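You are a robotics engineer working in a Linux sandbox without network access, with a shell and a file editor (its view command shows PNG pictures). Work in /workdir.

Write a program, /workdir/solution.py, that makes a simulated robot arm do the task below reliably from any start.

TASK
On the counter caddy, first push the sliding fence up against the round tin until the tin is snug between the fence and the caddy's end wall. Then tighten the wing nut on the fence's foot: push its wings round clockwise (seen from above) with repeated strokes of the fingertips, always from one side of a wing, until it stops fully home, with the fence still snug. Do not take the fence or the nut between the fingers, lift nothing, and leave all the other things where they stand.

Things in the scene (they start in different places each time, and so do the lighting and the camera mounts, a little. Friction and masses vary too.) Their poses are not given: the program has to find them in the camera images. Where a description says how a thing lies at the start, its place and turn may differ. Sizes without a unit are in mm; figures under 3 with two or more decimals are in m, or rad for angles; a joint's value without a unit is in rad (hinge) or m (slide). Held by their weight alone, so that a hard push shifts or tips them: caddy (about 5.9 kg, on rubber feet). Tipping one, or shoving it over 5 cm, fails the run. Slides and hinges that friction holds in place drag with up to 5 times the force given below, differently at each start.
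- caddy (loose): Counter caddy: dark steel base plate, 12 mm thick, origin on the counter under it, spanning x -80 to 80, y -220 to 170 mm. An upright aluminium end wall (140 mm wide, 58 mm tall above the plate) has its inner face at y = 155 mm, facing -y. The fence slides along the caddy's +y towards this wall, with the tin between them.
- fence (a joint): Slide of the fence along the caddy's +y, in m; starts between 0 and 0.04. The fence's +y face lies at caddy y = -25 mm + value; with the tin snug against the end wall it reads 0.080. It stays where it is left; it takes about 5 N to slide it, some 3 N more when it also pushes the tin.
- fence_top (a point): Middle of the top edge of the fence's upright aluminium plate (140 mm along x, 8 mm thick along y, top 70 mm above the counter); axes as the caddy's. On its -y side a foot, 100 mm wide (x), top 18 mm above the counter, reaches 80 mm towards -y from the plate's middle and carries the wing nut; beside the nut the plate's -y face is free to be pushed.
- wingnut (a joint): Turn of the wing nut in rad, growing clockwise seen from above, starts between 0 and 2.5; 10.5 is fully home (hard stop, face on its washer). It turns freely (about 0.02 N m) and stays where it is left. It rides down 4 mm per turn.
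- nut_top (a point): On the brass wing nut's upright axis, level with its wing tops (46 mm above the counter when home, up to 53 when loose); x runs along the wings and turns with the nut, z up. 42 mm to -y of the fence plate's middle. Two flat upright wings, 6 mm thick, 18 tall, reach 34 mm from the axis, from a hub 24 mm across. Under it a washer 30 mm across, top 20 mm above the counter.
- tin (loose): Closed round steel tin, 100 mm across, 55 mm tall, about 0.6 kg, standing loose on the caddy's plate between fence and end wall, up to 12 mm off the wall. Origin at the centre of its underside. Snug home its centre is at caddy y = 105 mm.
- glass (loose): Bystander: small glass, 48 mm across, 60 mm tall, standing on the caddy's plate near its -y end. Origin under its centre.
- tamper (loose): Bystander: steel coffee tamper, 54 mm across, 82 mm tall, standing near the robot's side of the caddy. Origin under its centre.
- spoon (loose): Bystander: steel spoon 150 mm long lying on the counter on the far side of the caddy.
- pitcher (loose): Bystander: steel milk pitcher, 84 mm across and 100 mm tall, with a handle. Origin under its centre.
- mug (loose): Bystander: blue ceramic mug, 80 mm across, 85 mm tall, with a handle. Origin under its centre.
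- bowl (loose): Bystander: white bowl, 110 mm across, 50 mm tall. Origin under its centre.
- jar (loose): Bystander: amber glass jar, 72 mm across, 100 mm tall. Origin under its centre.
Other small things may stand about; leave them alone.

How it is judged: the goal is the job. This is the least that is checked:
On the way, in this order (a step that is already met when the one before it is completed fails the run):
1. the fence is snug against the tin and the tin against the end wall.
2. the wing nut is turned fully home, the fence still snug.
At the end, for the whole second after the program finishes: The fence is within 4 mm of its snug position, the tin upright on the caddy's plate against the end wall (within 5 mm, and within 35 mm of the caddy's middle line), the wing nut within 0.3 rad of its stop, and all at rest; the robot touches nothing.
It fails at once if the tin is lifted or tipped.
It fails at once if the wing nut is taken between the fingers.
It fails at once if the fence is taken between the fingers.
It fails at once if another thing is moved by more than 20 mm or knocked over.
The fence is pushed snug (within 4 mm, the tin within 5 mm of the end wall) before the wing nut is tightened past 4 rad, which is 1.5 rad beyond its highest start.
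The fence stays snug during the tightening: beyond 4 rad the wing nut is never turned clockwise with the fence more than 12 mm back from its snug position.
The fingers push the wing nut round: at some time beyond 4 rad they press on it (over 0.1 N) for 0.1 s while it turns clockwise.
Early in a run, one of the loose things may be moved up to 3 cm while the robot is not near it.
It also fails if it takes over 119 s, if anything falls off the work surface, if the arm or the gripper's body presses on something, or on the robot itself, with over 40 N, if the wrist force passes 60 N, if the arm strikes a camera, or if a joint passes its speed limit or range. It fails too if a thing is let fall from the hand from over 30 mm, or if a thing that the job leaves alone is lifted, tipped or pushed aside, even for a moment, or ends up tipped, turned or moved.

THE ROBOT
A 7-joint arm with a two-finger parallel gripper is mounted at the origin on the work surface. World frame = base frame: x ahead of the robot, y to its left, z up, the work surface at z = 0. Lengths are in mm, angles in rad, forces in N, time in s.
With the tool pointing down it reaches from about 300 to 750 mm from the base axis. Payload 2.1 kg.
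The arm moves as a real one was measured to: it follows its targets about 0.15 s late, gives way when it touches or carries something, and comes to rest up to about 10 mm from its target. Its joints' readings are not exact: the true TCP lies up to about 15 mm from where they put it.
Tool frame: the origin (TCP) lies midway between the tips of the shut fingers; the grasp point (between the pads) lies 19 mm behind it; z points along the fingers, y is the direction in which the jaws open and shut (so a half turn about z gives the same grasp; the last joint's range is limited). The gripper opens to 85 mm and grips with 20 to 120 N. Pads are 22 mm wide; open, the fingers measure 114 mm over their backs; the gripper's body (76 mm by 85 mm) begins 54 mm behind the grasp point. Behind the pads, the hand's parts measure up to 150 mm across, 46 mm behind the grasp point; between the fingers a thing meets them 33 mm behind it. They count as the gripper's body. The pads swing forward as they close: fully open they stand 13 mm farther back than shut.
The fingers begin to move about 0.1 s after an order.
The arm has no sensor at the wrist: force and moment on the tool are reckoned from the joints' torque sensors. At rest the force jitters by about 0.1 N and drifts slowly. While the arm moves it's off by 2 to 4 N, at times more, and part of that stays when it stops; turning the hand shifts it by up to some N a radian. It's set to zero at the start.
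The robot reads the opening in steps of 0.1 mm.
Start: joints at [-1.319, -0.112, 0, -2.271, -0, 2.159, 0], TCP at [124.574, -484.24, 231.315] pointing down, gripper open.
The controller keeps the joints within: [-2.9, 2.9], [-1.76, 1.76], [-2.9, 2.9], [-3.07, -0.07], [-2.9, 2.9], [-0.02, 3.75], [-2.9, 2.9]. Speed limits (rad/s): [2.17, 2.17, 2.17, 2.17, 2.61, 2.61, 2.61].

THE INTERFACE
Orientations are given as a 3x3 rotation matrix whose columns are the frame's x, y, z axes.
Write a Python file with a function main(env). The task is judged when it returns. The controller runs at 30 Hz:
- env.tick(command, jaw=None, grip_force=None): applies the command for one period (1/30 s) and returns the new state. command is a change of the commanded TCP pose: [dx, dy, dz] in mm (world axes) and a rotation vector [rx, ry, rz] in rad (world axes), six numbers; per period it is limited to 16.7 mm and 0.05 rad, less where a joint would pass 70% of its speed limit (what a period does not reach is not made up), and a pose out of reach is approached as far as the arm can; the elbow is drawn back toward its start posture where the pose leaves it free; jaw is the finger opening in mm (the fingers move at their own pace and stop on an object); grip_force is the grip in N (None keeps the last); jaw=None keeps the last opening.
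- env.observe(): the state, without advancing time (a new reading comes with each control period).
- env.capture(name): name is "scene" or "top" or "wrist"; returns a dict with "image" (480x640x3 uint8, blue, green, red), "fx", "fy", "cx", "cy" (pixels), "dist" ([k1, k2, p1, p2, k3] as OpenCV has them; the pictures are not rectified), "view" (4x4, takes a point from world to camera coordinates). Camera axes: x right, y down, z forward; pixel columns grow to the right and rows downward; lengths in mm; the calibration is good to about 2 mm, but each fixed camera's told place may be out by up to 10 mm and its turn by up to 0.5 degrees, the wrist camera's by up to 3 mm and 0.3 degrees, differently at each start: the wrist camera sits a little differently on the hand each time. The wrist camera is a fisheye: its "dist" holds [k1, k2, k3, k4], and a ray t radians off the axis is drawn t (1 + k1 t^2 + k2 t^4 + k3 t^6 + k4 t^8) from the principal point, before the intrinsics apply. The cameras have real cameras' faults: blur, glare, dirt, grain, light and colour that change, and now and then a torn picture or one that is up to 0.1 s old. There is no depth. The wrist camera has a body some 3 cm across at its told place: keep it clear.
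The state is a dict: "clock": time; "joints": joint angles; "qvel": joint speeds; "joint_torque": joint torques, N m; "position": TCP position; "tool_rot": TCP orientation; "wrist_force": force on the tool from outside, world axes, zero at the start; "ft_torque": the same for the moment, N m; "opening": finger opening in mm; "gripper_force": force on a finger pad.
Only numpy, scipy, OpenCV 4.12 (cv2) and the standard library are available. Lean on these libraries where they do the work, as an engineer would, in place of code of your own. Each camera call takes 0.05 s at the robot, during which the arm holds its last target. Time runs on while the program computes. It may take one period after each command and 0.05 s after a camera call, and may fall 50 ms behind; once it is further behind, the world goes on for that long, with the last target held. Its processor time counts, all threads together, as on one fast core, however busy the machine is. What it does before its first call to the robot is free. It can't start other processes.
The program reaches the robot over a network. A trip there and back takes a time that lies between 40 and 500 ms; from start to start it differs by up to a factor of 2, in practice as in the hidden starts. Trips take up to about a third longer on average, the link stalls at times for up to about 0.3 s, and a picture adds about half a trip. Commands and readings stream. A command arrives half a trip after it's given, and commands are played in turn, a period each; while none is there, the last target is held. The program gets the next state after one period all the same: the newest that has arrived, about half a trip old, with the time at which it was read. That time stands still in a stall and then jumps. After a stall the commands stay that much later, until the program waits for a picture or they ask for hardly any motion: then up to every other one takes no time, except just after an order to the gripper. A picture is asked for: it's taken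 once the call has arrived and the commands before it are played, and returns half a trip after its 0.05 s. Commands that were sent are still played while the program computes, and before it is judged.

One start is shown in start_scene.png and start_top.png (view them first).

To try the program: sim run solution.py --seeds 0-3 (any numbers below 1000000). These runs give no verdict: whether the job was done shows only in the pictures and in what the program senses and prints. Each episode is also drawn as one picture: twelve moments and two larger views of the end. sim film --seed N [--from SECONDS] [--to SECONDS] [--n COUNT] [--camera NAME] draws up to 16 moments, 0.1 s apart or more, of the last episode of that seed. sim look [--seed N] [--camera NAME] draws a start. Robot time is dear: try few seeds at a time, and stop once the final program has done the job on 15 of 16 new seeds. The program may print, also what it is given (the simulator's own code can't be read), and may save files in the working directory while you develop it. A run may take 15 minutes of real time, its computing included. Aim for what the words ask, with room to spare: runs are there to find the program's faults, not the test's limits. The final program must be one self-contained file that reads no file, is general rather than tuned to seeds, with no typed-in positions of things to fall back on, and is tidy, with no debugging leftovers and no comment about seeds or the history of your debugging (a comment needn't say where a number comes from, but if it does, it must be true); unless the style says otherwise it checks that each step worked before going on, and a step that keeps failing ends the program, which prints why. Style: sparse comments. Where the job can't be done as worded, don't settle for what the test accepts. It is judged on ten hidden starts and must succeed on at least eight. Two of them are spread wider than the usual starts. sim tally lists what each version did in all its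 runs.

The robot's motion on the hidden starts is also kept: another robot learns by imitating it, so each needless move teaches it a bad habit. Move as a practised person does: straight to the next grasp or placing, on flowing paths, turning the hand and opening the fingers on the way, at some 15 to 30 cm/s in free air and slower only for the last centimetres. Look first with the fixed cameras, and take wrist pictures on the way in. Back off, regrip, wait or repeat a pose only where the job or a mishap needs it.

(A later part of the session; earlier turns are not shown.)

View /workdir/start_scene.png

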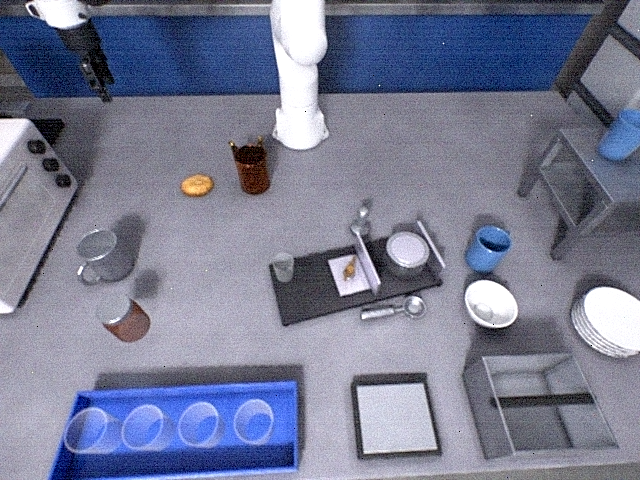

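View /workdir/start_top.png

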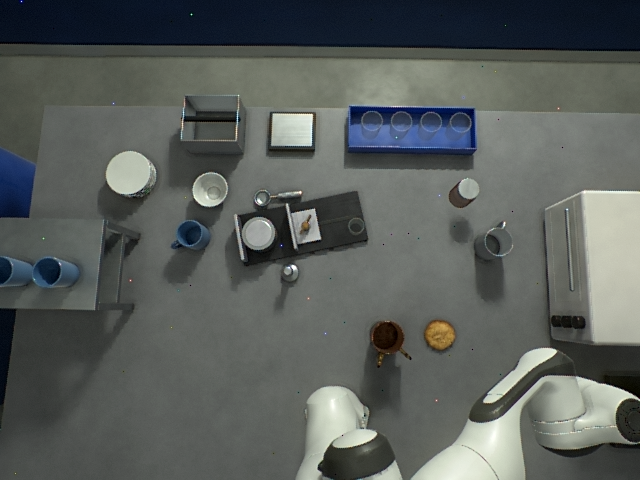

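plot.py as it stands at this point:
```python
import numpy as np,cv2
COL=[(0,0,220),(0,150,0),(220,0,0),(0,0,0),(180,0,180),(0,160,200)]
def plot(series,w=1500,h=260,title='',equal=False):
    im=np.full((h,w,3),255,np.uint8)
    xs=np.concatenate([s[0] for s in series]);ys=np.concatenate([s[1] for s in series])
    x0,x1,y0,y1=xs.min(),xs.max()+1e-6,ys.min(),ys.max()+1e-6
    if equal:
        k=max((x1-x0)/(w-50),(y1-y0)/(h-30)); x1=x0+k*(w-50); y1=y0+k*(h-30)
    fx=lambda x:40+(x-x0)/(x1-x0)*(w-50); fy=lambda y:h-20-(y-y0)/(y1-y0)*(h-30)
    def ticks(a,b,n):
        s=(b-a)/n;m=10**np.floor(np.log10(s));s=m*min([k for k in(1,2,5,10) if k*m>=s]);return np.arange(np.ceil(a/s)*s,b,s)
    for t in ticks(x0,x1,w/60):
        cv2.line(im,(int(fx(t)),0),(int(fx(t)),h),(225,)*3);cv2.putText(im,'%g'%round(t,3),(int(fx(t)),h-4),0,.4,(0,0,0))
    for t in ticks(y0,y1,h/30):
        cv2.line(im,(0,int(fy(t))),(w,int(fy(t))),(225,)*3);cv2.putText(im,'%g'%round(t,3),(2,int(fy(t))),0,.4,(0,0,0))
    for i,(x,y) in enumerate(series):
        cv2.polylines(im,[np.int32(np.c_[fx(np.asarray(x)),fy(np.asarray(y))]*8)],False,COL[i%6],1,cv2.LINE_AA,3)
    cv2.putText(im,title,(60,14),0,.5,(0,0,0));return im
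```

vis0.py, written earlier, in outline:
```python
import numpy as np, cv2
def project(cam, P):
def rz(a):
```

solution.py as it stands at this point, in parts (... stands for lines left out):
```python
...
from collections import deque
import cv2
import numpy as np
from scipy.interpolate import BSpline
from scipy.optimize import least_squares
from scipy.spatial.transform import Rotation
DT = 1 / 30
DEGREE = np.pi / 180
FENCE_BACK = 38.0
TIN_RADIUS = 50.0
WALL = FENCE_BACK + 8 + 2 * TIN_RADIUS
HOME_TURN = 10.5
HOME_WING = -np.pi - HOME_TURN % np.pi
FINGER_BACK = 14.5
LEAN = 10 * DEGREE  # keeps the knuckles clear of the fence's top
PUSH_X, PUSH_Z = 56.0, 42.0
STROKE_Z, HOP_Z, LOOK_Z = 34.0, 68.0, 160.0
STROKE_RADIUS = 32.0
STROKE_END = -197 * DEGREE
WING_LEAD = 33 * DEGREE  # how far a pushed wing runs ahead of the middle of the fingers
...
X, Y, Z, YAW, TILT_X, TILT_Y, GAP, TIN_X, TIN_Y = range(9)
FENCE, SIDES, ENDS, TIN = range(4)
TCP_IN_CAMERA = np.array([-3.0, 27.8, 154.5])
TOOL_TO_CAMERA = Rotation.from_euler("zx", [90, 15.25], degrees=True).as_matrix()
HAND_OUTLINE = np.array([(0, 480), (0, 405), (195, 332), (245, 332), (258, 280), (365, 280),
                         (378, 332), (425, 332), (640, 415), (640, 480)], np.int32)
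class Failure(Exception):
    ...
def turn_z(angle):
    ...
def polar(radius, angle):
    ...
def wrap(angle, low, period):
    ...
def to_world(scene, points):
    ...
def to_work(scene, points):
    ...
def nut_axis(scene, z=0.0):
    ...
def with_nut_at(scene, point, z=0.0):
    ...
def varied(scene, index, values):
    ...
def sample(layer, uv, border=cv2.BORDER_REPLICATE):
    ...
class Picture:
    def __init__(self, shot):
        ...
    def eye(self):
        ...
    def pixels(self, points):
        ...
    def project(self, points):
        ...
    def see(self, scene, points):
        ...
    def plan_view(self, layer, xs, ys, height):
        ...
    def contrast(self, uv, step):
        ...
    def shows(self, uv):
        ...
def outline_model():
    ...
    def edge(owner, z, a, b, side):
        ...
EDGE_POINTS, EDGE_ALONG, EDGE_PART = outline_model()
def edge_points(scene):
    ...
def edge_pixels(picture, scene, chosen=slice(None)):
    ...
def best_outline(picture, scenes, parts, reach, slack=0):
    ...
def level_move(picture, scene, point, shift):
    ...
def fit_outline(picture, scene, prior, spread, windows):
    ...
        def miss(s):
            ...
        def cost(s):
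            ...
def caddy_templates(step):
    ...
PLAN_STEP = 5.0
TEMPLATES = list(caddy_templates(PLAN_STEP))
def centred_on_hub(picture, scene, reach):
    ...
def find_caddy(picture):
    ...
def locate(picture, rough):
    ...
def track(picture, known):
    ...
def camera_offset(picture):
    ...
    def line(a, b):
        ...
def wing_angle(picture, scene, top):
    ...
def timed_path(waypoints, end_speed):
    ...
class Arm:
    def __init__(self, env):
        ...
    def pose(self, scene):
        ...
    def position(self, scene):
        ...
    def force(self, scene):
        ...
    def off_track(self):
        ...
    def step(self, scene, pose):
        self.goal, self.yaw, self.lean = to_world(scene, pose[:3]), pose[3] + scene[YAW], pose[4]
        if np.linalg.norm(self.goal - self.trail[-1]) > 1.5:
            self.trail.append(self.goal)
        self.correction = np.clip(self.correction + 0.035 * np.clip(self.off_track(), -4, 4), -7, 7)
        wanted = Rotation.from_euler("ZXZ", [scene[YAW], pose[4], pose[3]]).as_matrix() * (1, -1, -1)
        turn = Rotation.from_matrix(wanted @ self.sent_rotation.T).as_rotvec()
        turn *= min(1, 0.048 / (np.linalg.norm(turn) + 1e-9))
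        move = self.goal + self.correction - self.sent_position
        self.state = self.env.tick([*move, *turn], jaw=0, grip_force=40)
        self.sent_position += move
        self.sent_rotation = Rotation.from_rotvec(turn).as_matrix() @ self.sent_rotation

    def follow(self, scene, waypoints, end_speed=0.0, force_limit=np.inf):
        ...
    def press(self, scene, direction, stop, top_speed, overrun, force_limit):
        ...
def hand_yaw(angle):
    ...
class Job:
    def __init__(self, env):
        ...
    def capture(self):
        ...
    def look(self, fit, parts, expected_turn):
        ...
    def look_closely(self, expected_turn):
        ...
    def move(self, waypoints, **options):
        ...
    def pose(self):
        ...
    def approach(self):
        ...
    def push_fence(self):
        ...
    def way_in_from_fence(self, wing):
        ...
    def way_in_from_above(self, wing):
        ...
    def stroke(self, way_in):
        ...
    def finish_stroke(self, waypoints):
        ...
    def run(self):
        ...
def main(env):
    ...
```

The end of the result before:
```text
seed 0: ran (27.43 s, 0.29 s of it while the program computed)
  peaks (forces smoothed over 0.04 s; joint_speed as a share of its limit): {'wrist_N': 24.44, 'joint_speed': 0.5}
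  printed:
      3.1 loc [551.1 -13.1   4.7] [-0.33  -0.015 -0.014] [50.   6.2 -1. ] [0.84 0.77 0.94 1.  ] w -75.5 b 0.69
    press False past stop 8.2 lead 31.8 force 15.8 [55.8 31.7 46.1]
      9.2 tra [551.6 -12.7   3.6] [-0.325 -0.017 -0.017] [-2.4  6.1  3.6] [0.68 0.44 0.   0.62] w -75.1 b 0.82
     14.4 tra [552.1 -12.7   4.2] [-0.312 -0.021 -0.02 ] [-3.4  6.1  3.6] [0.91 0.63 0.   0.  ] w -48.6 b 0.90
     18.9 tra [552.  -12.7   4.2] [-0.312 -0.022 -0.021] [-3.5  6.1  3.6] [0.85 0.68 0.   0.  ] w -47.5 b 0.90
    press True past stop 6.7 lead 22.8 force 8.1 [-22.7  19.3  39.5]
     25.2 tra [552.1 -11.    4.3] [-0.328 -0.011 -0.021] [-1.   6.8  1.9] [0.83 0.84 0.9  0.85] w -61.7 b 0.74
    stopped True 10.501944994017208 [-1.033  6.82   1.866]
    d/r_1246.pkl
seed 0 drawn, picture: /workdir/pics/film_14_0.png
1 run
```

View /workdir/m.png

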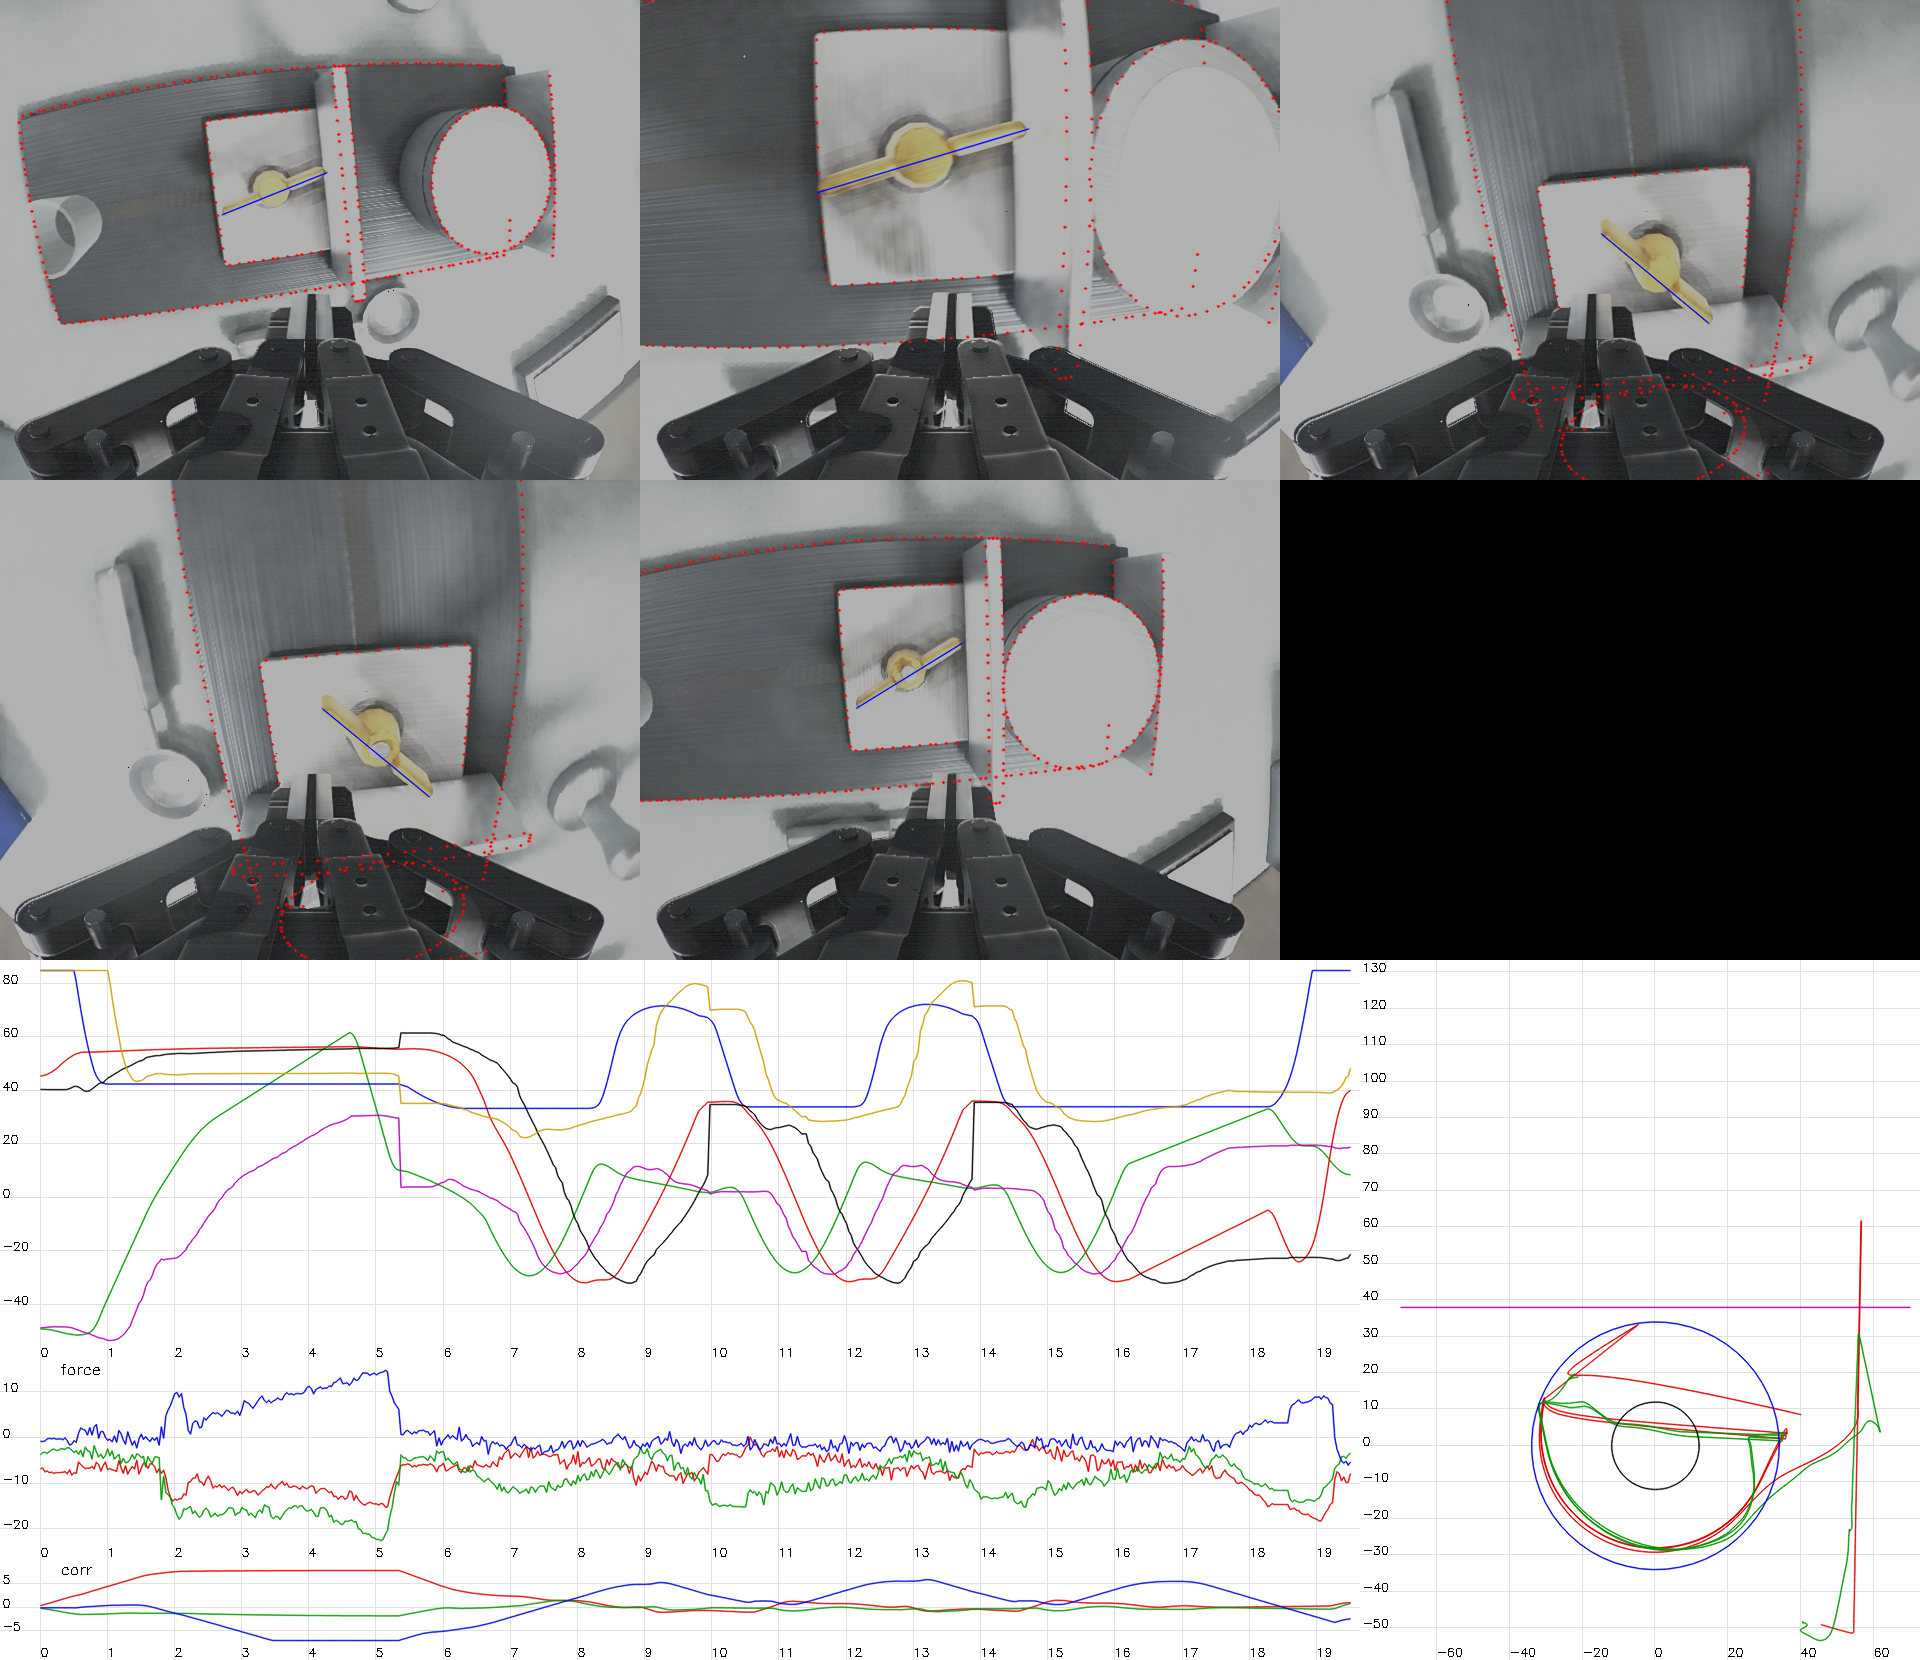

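```bash
cd /workdir; cat > idn.py <<'E'
import pickle,glob,numpy as np,cv2
from scipy.spatial.transform import Rotation as Rot
from scipy.signal import savgol_filter
from plot import plot
np.set_printoptions(precision=3,suppress=True,linewidth=170)
DH=[(0,333,0),(0,0,-1),(0,316,1),(82.5,0,1),(-82.5,384,-1),(0,0,1),(88,0,1)]
def fk(q):
    R=np.eye(3);p=np.zeros(3);Z=[];P=[]
    for (a,d,al),t in zip(DH,q):
        p=p+R[:,0]*a;R=R@Rot.from_euler('XZ',[al*np.pi/2,t]).as_matrix();p=p+R[:,2]*d;Z.append(R[:,2]);P.append(p)
    return R,p,np.array(Z),np.array(P)
def jac(q,tcp):
    R,p,Z,P=fk(q);return np.vstack([np.cross(Z,tcp-P).T/1000,Z.T])
runs=[]
for f in sorted(glob.glob('d/e1_*')):
    L=pickle.load(open(f,'rb'))['log']
    C=np.array([l[0] for l in L]);ang=np.array([l[1] for l in L]);S=[l[2] for l in L]
    runs.append((C[:680],Rot.from_euler('z',ang[:680])*Rot.from_euler('x',np.pi),S[:680]))
s=runs[0][2][300];R,p,_,_=fk(s['joints']);print(R.T@(s['position']-p),R.T@s['tool_rot'])
def prep(run,n,k0=180):
    C,RC,S=run;N=len(S)
    t=np.array([s['clock'] for s in S]);q=np.array([s['joints'] for s in S]);qd=np.array([s['qvel'] for s in S])
    h=np.zeros((N,7))
    for i in range(1,N): h[i]=np.clip(h[i-1]+(q[i]-q[i-1])/0.0015,-1,1)
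    qdd=savgol_filter(qd,7,2,deriv=1,delta=1/30,axis=0)
    off=t-np.arange(N)/30
    from scipy.ndimage import median_filter
    ii=np.arange(N)+(off-median_filter(off,31))*30-n
    ok=(abs(off-median_filter(off,31))<.06)&(np.arange(N)>k0)
    Ci=np.column_stack([np.interp(ii,np.arange(N),C[:,k]) for k in range(3)])
    from scipy.spatial.transform import Slerp
    Ri=Slerp(np.arange(N),RC)(np.clip(ii,0,N-1))
    e=np.c_[(Ci-np.array([s['position'] for s in S]))/1000,(Ri*Rot.from_matrix([s['tool_rot'] for s in S]).inv()).as_rotvec()]
    J=np.array([jac(s['joints'],s['position']) for s in S])
    return e[ok],J[ok],qd[ok],h[ok],qdd[ok]
W=np.array([1000,1000,1000,150,150,150])
def design(J,qd,h,qdd,mode):
    if mode=='joint': G=J
    else:
        K=np.einsum('nij,i,nik->njk',J,np.array([750,750,750,15,15,15.]),J)+np.diag([40,30,50,25,35,25,10.]);G=J@np.linalg.inv(K)
    A=[G*qd[:,None],G*h[:,None],G,G*qdd[:,None]]
    if mode!='joint':
        v=np.einsum('nij,nj->ni',J,qd)
        A+=[np.einsum('nij,nj->ni',G,np.einsum('nij,ni->nj',J[:,a],v[:,a]))[...,None] for a in(slice(0,3),slice(3,6))]
    return np.concatenate(A,2)*W[:,None]
if __name__=='__main__':
  for mode in('joint','hyb'):
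    for dn in (-2,0,2):
        D=[prep(r,n+dn) for r,n in zip(runs,(11,7,7))];e,J,qd,h,qdd=[np.concatenate(x) for x in zip(*D)]
        A=design(J,qd,h,qdd,mode);y=e*W
        c=np.linalg.lstsq(A.reshape(-1,A.shape[2]),y.ravel(),rcond=None)[0];r=y-A@c
        print(mode,dn,y.std(0),r.std(0));print(c[:28].reshape(4,7),c[28:])
E
python3 idn.py
```

```text
[  0.   -0.  280.4] [[ 1. -0. -0.]
 [ 0.  1. -0.]
 [ 0.  0.  1.]]
joint -2 [ 9.794  6.32   2.564  0.661  2.519 12.608] [2.862 1.685 2.595 0.675 2.105 1.83 ]
[[ 0.182  0.279  0.19   0.246  0.287  0.179  0.254]
 [-0.     0.     0.001 -0.001  0.01   0.008  0.006]
 [ 0.009 -0.003 -0.007 -0.003  0.01   0.006 -0.01 ]
 [ 0.022  0.03   0.02   0.024  0.043  0.034  0.027]] []
joint 0 [7.703 4.464 2.564 0.656 2.52  9.161] [2.417 1.392 2.185 0.625 1.993 1.391]
[[ 0.122  0.235  0.131  0.201  0.202  0.16   0.188]
 [-0.     0.001  0.002 -0.     0.01   0.007  0.007]
 [ 0.007 -0.003 -0.005 -0.003  0.009  0.006 -0.009]
 [ 0.014  0.022  0.011  0.015  0.028  0.025  0.013]] []
joint 2 [5.659 2.704 2.564 0.653 2.52  5.937] [2.166 1.227 1.841 0.594 1.904 1.182]
[[ 0.059  0.185  0.067  0.15   0.127  0.131  0.12 ]
 [ 0.     0.001  0.002 -0.     0.009  0.006  0.008]
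 [ 0.005 -0.003 -0.003 -0.003  0.008  0.006 -0.008]
 [ 0.009  0.015  0.005  0.008  0.015  0.018  0.002]] []
hyb -2 [ 9.794  6.32   2.564  0.661  2.519 12.608] [3.206 1.858 2.018 1.316 1.669 1.947]
[[18.046 13.391 29.605 10.299 30.047  2.714  2.736]
 [ 0.074  0.315  0.369  0.668  1.107  1.     0.191]
 [ 1.431 -1.166  1.443  1.143 -0.06   0.382 -0.062]
 [ 6.527  1.343 10.667  3.947  3.829  1.361  0.662]] [110.995   3.656]
hyb 0 [7.703 4.464 2.564 0.656 2.52  9.161] [2.611 1.478 1.746 0.908 1.428 1.48 ]
[[11.878 11.786 22.895  8.762 21.234  1.066  2.163]
 [ 0.119  0.411  0.548  0.657  0.977  0.96   0.217]
 [ 1.463 -1.159  1.412  1.161  0.134  0.406 -0.069]
 [ 4.63   1.127  5.463  2.669  2.084  1.261  0.29 ]] [73.579  2.6  ]
hyb 2 [5.659 2.704 2.564 0.653 2.52  5.937] [2.236 1.256 1.519 0.642 1.266 1.237]
[[ 5.665 10.282 14.196  6.651 13.945 -0.02   1.523]
 [ 0.162  0.495  0.697  0.66   0.751  0.933  0.237]
 [ 1.485 -1.153  1.379  1.172  0.396  0.422 -0.073]
 [ 3.504  0.842  2.153  1.693  0.904  1.191  0.018]] [34.273  1.559]
```

```bash
cd /workdir; cat > idn2.py <<'E'
from idn import *
def fit(ns,mode,pr=False):
    D=[prep(r,n) for r,n in zip(runs,ns)];e,J,qd,h,qdd=[np.concatenate(x) for x in zip(*D)]
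    A=design(J,qd,h,qdd,mode);y=e*W
    c=np.linalg.lstsq(A.reshape(-1,A.shape[2]),y.ravel(),rcond=None)[0];r=y-A@c
    if pr:
        print(mode,ns,y.std(0),r.std(0));print(c[:28].reshape(4,7),c[28:])
        t=np.arange(len(y))/30
        cv2.imwrite('m.png',np.vstack([plot([(t,y[:,k]),(t,(A@c)[:,k])],1900,220) for k in range(6)]))
    return r.std()
for mode in ('joint','hyb'):
    ns=[14,10,10]
    for it in range(2):
        for k in range(3):
            o=[ns[:k]+[ns[k]+d]+ns[k+1:] for d in(-2,-1,-.5,0,.5,1,2)];ns=min(o,key=lambda n:fit(n,mode))
    fit(ns,mode,True)
E
python3 idn2.py
```

View /workdir/m.png

```text
[  0.   -0.  280.4] [[ 1. -0. -0.]
 [ 0.  1. -0.]
 [ 0.  0.  1.]]
joint [14.5, 11.0, 11.0] [3.924 1.565 2.564 0.651 2.519 3.276] [2.026 1.147 1.597 0.574 1.832 1.087]
[[-0.     0.136  0.005  0.099  0.042  0.104  0.056]
 [ 0.     0.001  0.002  0.     0.007  0.006  0.009]
 [ 0.004 -0.003 -0.002 -0.003  0.01   0.007 -0.008]
 [ 0.007  0.01   0.002  0.004  0.006  0.015 -0.003]] []
hyb [14.5, 11.0, 11.0] [3.924 1.565 2.564 0.651 2.519 3.276] [2.023 1.13  1.374 0.528 1.188 1.122]
[[-0.323  9.124  4.728  4.046  7.461  0.088  0.875]
 [ 0.199  0.561  0.797  0.676  0.415  0.915  0.252]
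 [ 1.481 -1.148  1.367  1.175  0.741  0.429 -0.071]
 [ 3.242  0.529  0.862  1.128  0.335  1.159 -0.13 ]] [-1.847  0.622]
```

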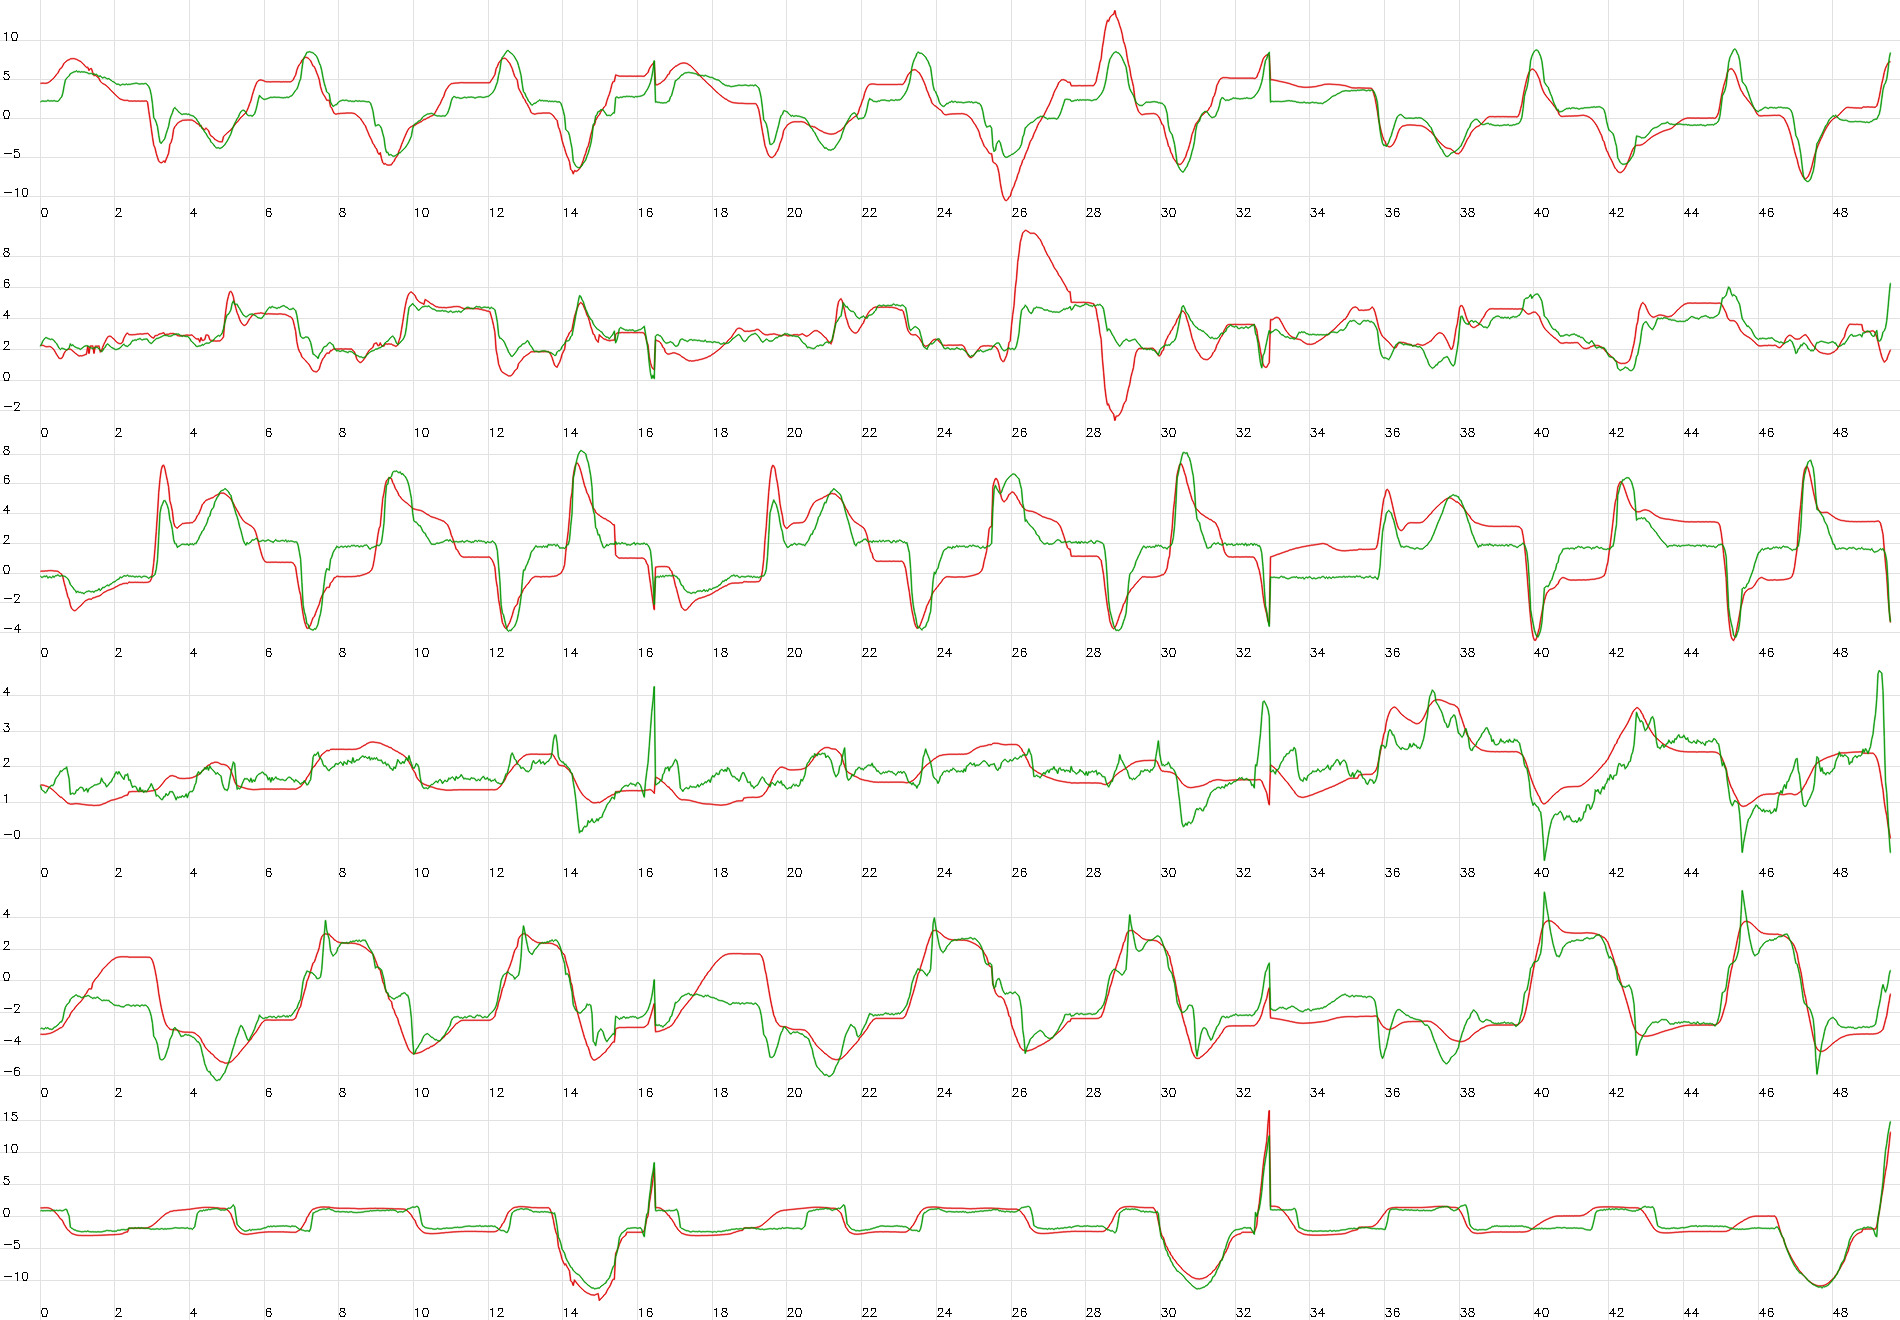

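```bash
cd /workdir; sed 's/self.correction + 0.035/self.correction + 0.0/' solution.py > air.py; cat >> air.py <<'E'
import pickle
def main(env):
    log=[];step=Arm.step
    def s2(self,scene,pose):
        step(self,scene,pose);log.append((self.sent_position.copy(),self.sent_rotation.copy(),self.state,self.goal.copy()))
    Arm.step=s2
    j=Job(env);j.approach();j.scene[Z]+=62
    def lc(e):
        j.env.capture('wrist');j.arm.state=env.observe();j.turn=e
    j.look_closely=lc
    j.push_fence();j.scene[GAP]=0
    w=j.way_in_from_fence
    for _ in range(3): j.stroke(w);w=j.way_in_from_above
    pickle.dump((log,j.scene),open('d/air_%d.pkl'%j.scene[Y],'wb'));print(j.scene)
E
sim run air.py --seeds 3-5; ls d
```

```text
seed 3: ran (25.36 s, 0.22 s of it while the program computed)
  peaks (forces smoothed over 0.04 s; joint_speed as a share of its limit): {'wrist_N': 1.38, 'joint_speed': 0.49}
  printed:
    [ 6.24746697e+02  3.03233864e+00  6.60862637e+01  6.36277541e-02
     -1.85554589e-02 -9.33960614e-03  0.00000000e+00 -1.11617777e+01
     -0.00000000e+00]
seed 4: ran (26.35 s, 0.05 s of it while the program computed)
  peaks (forces smoothed over 0.04 s; joint_speed as a share of its limit): {'wrist_N': 1.44, 'joint_speed': 0.53}
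  printed:
    [ 5.40198018e+02  6.42699192e+01  6.35116682e+01 -2.79960106e-01
     -9.51907207e-03 -1.45182923e-02  0.00000000e+00  1.69091157e+00
     -0.00000000e+00]
seed 5: ran (25.38 s)
  peaks (forces smoothed over 0.04 s; joint_speed as a share of its limit): {'wrist_N': 1.3, 'joint_speed': 0.52}
  printed:
    [ 5.34305694e+02  3.20196379e+01  6.43692579e+01 -1.38246365e-01
     -1.31941980e-02 -8.26041366e-03  0.00000000e+00 -1.23789618e+01
     -0.00000000e+00]
seed 3 drawn, picture: /workdir/pics/film_17_3.png
seed 4 drawn, picture: /workdir/pics/film_17_4.png
seed 5 drawn, picture: /workdir/pics/film_17_5.png
3 run
air_3.pkl
air_32.pkl
air_64.pkl
cap0_1246.pkl
cap1_3805.pkl
cap2_1938.pkl
cap3_193.pkl
cap4_2390.pkl
cap5_1916.pkl
cap6_309.pkl
cap7_1386.pkl
cap8_1671.pkl
cap9_3087.pkl
e1_1246.pkl
e1_193.pkl
e1_3805.pkl
r_1246.pkl
```

```bash
cd /workdir; cat > idn3.py <<'E'
from idn import *
from scipy.ndimage import median_filter, gaussian_filter1d
from scipy.spatial.transform import Slerp
data=[(C,RC,S,180) for C,RC,S in runs]
for f in sorted(glob.glob('d/air_*')):
    L,sc=pickle.load(open(f,'rb'));data.append((np.array([l[0] for l in L]),Rot.from_matrix([l[1] for l in L]),[l[2] for l in L],100))
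def pre(d):
    C,RC,S,k0=d;N=len(S)
    J=np.array([jac(s['joints'],s['position']) for s in S])
    tw=np.r_[np.zeros((1,6)),np.c_[np.diff(C,axis=0)/1000,(RC[1:]*RC[:-1].inv()).as_rotvec()]]*30
    qd=np.einsum('nij,nj->ni',np.linalg.pinv(J),tw)
    t=np.array([s['clock'] for s in S]);off=t-np.arange(N)/30
    seg=np.cumsum(np.r_[0,np.diff(t)>.45]);base=np.array([np.median(off[seg==g]) for g in seg])
    P=np.array([s['position'] for s in S]);R=Rot.from_matrix([s['tool_rot'] for s in S])
    return dict(C=C,RC=RC,J=J,qd=qd,j=(off-base)*30,seg=seg,P=P,R=R,k0=k0,N=N)
data=[pre(d) for d in data]
def rows(d,n,width,sm,mode):
    N=d['N'];ar=np.arange(N);ii=ar+d['j']-n;i0=np.clip(np.round(ii).astype(int),0,N-1)
    ok=(abs(d['j'])<2)&(ar>d['k0'])&(d['seg'][i0]==d['seg'])
    it=lambda X:np.column_stack([np.interp(ii,ar,x) for x in X.T])
    h=np.zeros((N,7))
    for i in range(1,N): h[i]=np.clip(h[i-1]+d['qd'][i]/30/width,-1,1)
    qd=gaussian_filter1d(d['qd'],sm,axis=0);h=gaussian_filter1d(h,sm,axis=0)
    e=np.c_[(it(d['C'])-d['P'])/1000,(Slerp(ar,d['RC'])(np.clip(ii,0,N-1))*d['R'].inv()).as_rotvec()]
    J=d['J']
    if mode=='joint':G=J
    else:G=J@np.linalg.inv(np.einsum('nij,i,nik->njk',J,np.array([750,750,750,15,15,15.]),J)+np.diag([40,30,50,25,35,25,10.]))
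    A=np.concatenate([G*it(qd)[:,None],G*it(h)[:,None],G],2)*W[:,None]
    return A[ok],(e*W)[ok]
W=np.array([1000,1000,1000,30,30,30])
def fit(ns,width,sm,mode,pr=False):
    A,y=[np.concatenate(x) for x in zip(*[rows(d,n,width,sm,mode) for d,n in zip(data,ns)])]
    M=A.reshape(-1,21);lam=np.r_[[30.]*7,[600]*7,[600]*7] if mode=='joint' else np.r_[[.3]*7,[5]*14]
    c=np.linalg.lstsq(np.vstack([M,np.diag(lam)]),np.r_[y.ravel(),np.zeros(21)],rcond=None)[0];r=y-A@c
    if pr:
        print(mode,ns,width,sm,y.std(0),r.std(0));np.set_printoptions(precision=4);print(c.reshape(3,7))
        t=np.arange(len(y))/30;k=len(y)//2
        cv2.imwrite('m_%s.png'%mode,np.vstack([plot([(t[k:],y[k:,i]),(t[k:],(A@c)[k:,i])],1900,260) for i in range(3)]))
    return r.std()
if __name__=='__main__':
  for mode in('joint','hyb'):
    ns=[15,11,11,12,12,12];w,sm=.003,2
    for it in range(3):
        for k in range(6):
            ns=min([ns[:k]+[ns[k]+d]+ns[k+1:] for d in(-2,-1,-.5,0,.5,1,2)],key=lambda n:fit(n,w,sm,mode))
        w=min((.001,.002,.004,.008,.016),key=lambda w:fit(ns,w,sm,mode));sm=min((.5,1,2,3),key=lambda s:fit(ns,w,s,mode))
    fit(ns,w,sm,mode,True)
  cv2.imwrite('m.png',np.vstack([cv2.imread('m_%s.png'%m) for m in('joint','hyb')]))
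E
python3 idn3.py
```

View /workdir/m.png

```text
[  0.   -0.  280.4] [[ 1. -0. -0.]
 [ 0.  1. -0.]
 [ 0.  0.  1.]]
joint [15.0, 12, 11.5, 9.5, 9.5, 15] 0.016 3 [3.976 2.266 3.701 0.266 0.466 1.528] [2.44  2.033 2.062 0.238 0.342 0.653]
[[ 0.0188  0.1154  0.0261  0.0965  0.1728  0.1897  0.0627]
 [ 0.0011  0.005   0.0006  0.0054 -0.0011  0.0072  0.0116]
 [-0.0169 -0.005   0.0208 -0.0067 -0.0063  0.0119  0.0071]]
hyb [15.0, 12.0, 11, 10.0, 10.0, 15.5] 0.016 3 [3.9572 2.197  3.4773 0.2638 0.4717 1.3134] [2.0509 1.9283 1.838  0.3623 0.3954 0.605 ]
[[-4.3767  7.3201  5.1927  2.8043 13.1328  2.8169  1.5228]
 [ 0.3408  1.5875  0.5202  0.5002 -0.6528  1.3889  0.3881]
 [ 0.4956 -0.9666  1.3706  1.1692  0.3012  0.1776  0.0095]]
```

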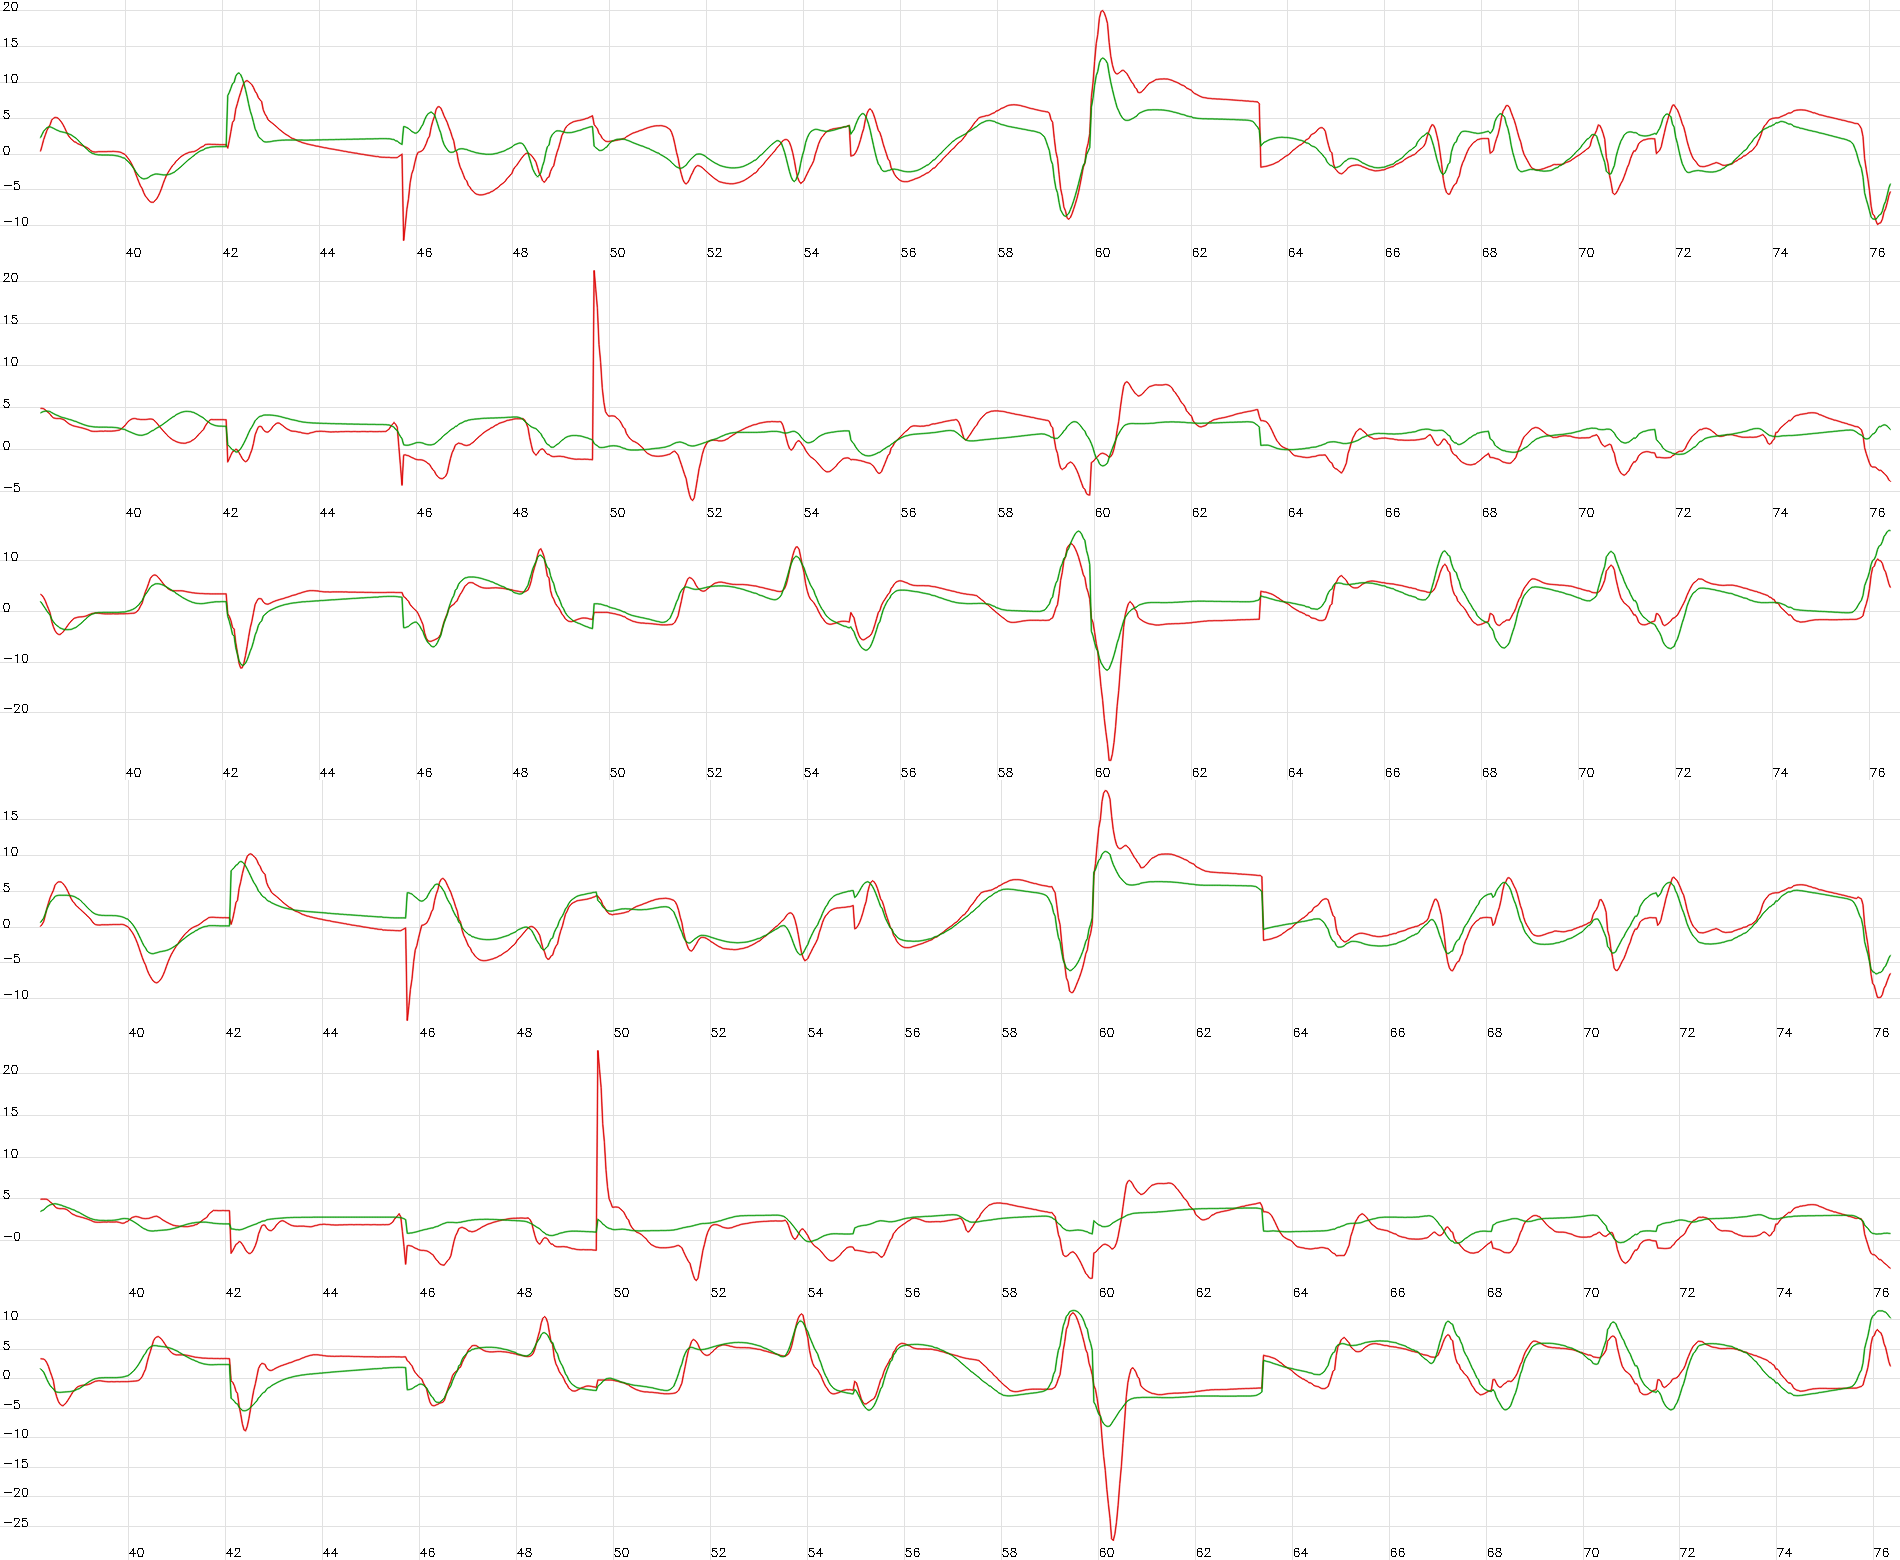

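```bash
cd /workdir; cat > idn4.py <<'E'
from idn3 import *
from vis0 import rz
from scipy.signal import lfilter
def rows2(d,n,width,a):
    N=d['N'];ar=np.arange(N);ii=ar+d['j']-n;i0=np.clip(np.round(ii).astype(int),0,N-1)
    ok=(abs(d['j'])<2)&(ar>d['k0'])&(d['seg'][i0]==d['seg'])
    it=lambda X:np.column_stack([np.interp(ii,ar,x) for x in X.T])
    R=np.array([rz(np.arctan2(p[1],p[0])) for p in d['C']])
    v=np.einsum('nij,ni->nj',R,np.r_[np.zeros((1,3)),np.diff(d['C'],axis=0)*30])
    h=np.zeros((N,3))
    for i in range(1,N): h[i]=np.clip(h[i-1]+v[i]/30/width,-1,1)
    vs=gaussian_filter1d(v,a,axis=0);h=gaussian_filter1d(h,a,axis=0)
    e=np.einsum('nij,ni->nj',R,it(d['C'])-d['P'])
    X=np.c_[it(vs)/100,it(h),np.ones(N)];u=it(vs);sp=np.linalg.norm(u,axis=1,keepdims=True);u=u/np.sqrt(sp**2+10**2)
    Pj=np.eye(3)-.95*u[:,:,None]*u[:,None]
    return X[ok],e[ok],Pj[ok]
def fit2(ns,w,a,mask,pr=False):
    X,e,Pj=[np.concatenate(x) for x in zip(*[rows2(d,n,w,a) for d,n in zip(data,ns)])]
    A=np.einsum('nij,nk->nijk',Pj,X).reshape(len(X),3,21)[...,mask.ravel()>0];y=np.einsum('nij,nj->ni',Pj,e)
    k=A.shape[2];c=np.linalg.lstsq(np.vstack([A.reshape(-1,k),np.eye(k)*2]),np.r_[y.ravel(),np.zeros(k)],rcond=None)[0];r=y-A@c
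    if pr:
        M=np.zeros(21);M[mask.ravel()>0]=c;print(ns,w,a,np.sqrt((y**2).mean(0)),r.std(0),np.percentile(abs(r),99,axis=0));print(M.reshape(3,7))
        t=np.arange(len(y))/30;k=len(y)//2
        cv2.imwrite('m.png',np.vstack([plot([(t[k:],y[k:,i]),(t[k:],(A@c)[k:,i])],1900,260) for i in range(3)]))
    return r.std()
for mask in (np.ones((3,7)),np.array([[1,0,1,0,0,0,1],[0,0,0,0,0,0,1],[1,0,1,0,0,0,1]]),np.array([[1,0,1,1,0,1,1],[0,0,0,0,1,0,1],[1,0,1,1,0,1,1]])):
    ns=[15,12,11,10,10,15];w,a=4,2
    for it in range(2):
        for k in range(6): ns=min([ns[:k]+[ns[k]+d]+ns[k+1:] for d in(-1,-.5,0,.5,1)],key=lambda n:fit2(n,w,a,mask))
        w=min((1,2,4,8,16),key=lambda w:fit2(ns,w,a,mask));a=min((.5,1,2,3,4),key=lambda s:fit2(ns,w,s,mask))
    fit2(ns,w,a,mask,True)
E
python3 idn4.py
```

View /workdir/m.png

```text
[  0.   -0.  280.4] [[ 1. -0. -0.]
 [ 0.  1. -0.]
 [ 0.  0.  1.]]
[15, 12, 11, 12, 12, 17] 8 3 [2.942 2.315 3.252] [1.326 1.139 1.109] [3.658 3.452 3.539]
[[ 2.576 -0.22  -5.165  1.575  1.32  -2.208 -0.427]
 [-0.728 -3.523  1.735 -0.316  0.657 -1.889  0.418]
 [-3.035 -0.38   1.232 -2.234  0.333  0.282  1.873]]
[17, 14, 13, 12, 12, 17] 1 4 [2.888 2.305 3.255] [1.774 1.643 1.653] [5.602 4.273 3.453]
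[[ 7.442  0.    -8.775  0.     0.     0.     1.646]
 [ 0.     0.     0.     0.     0.     0.     1.676]
 [-6.778  0.     6.085  0.     0.     0.     1.53 ]]
[15, 12, 9, 12, 12, 17] 8 4 [2.926 2.291 3.251] [1.526 1.502 1.151] [4.27  4.041 3.728]
[[ 6.556  0.    -4.442  1.268  0.    -3.834 -1.633]
 [ 0.     0.     0.     0.     0.269  0.     1.911]
 [-2.639  0.     1.524 -2.291  0.    -0.068  1.563]]
```

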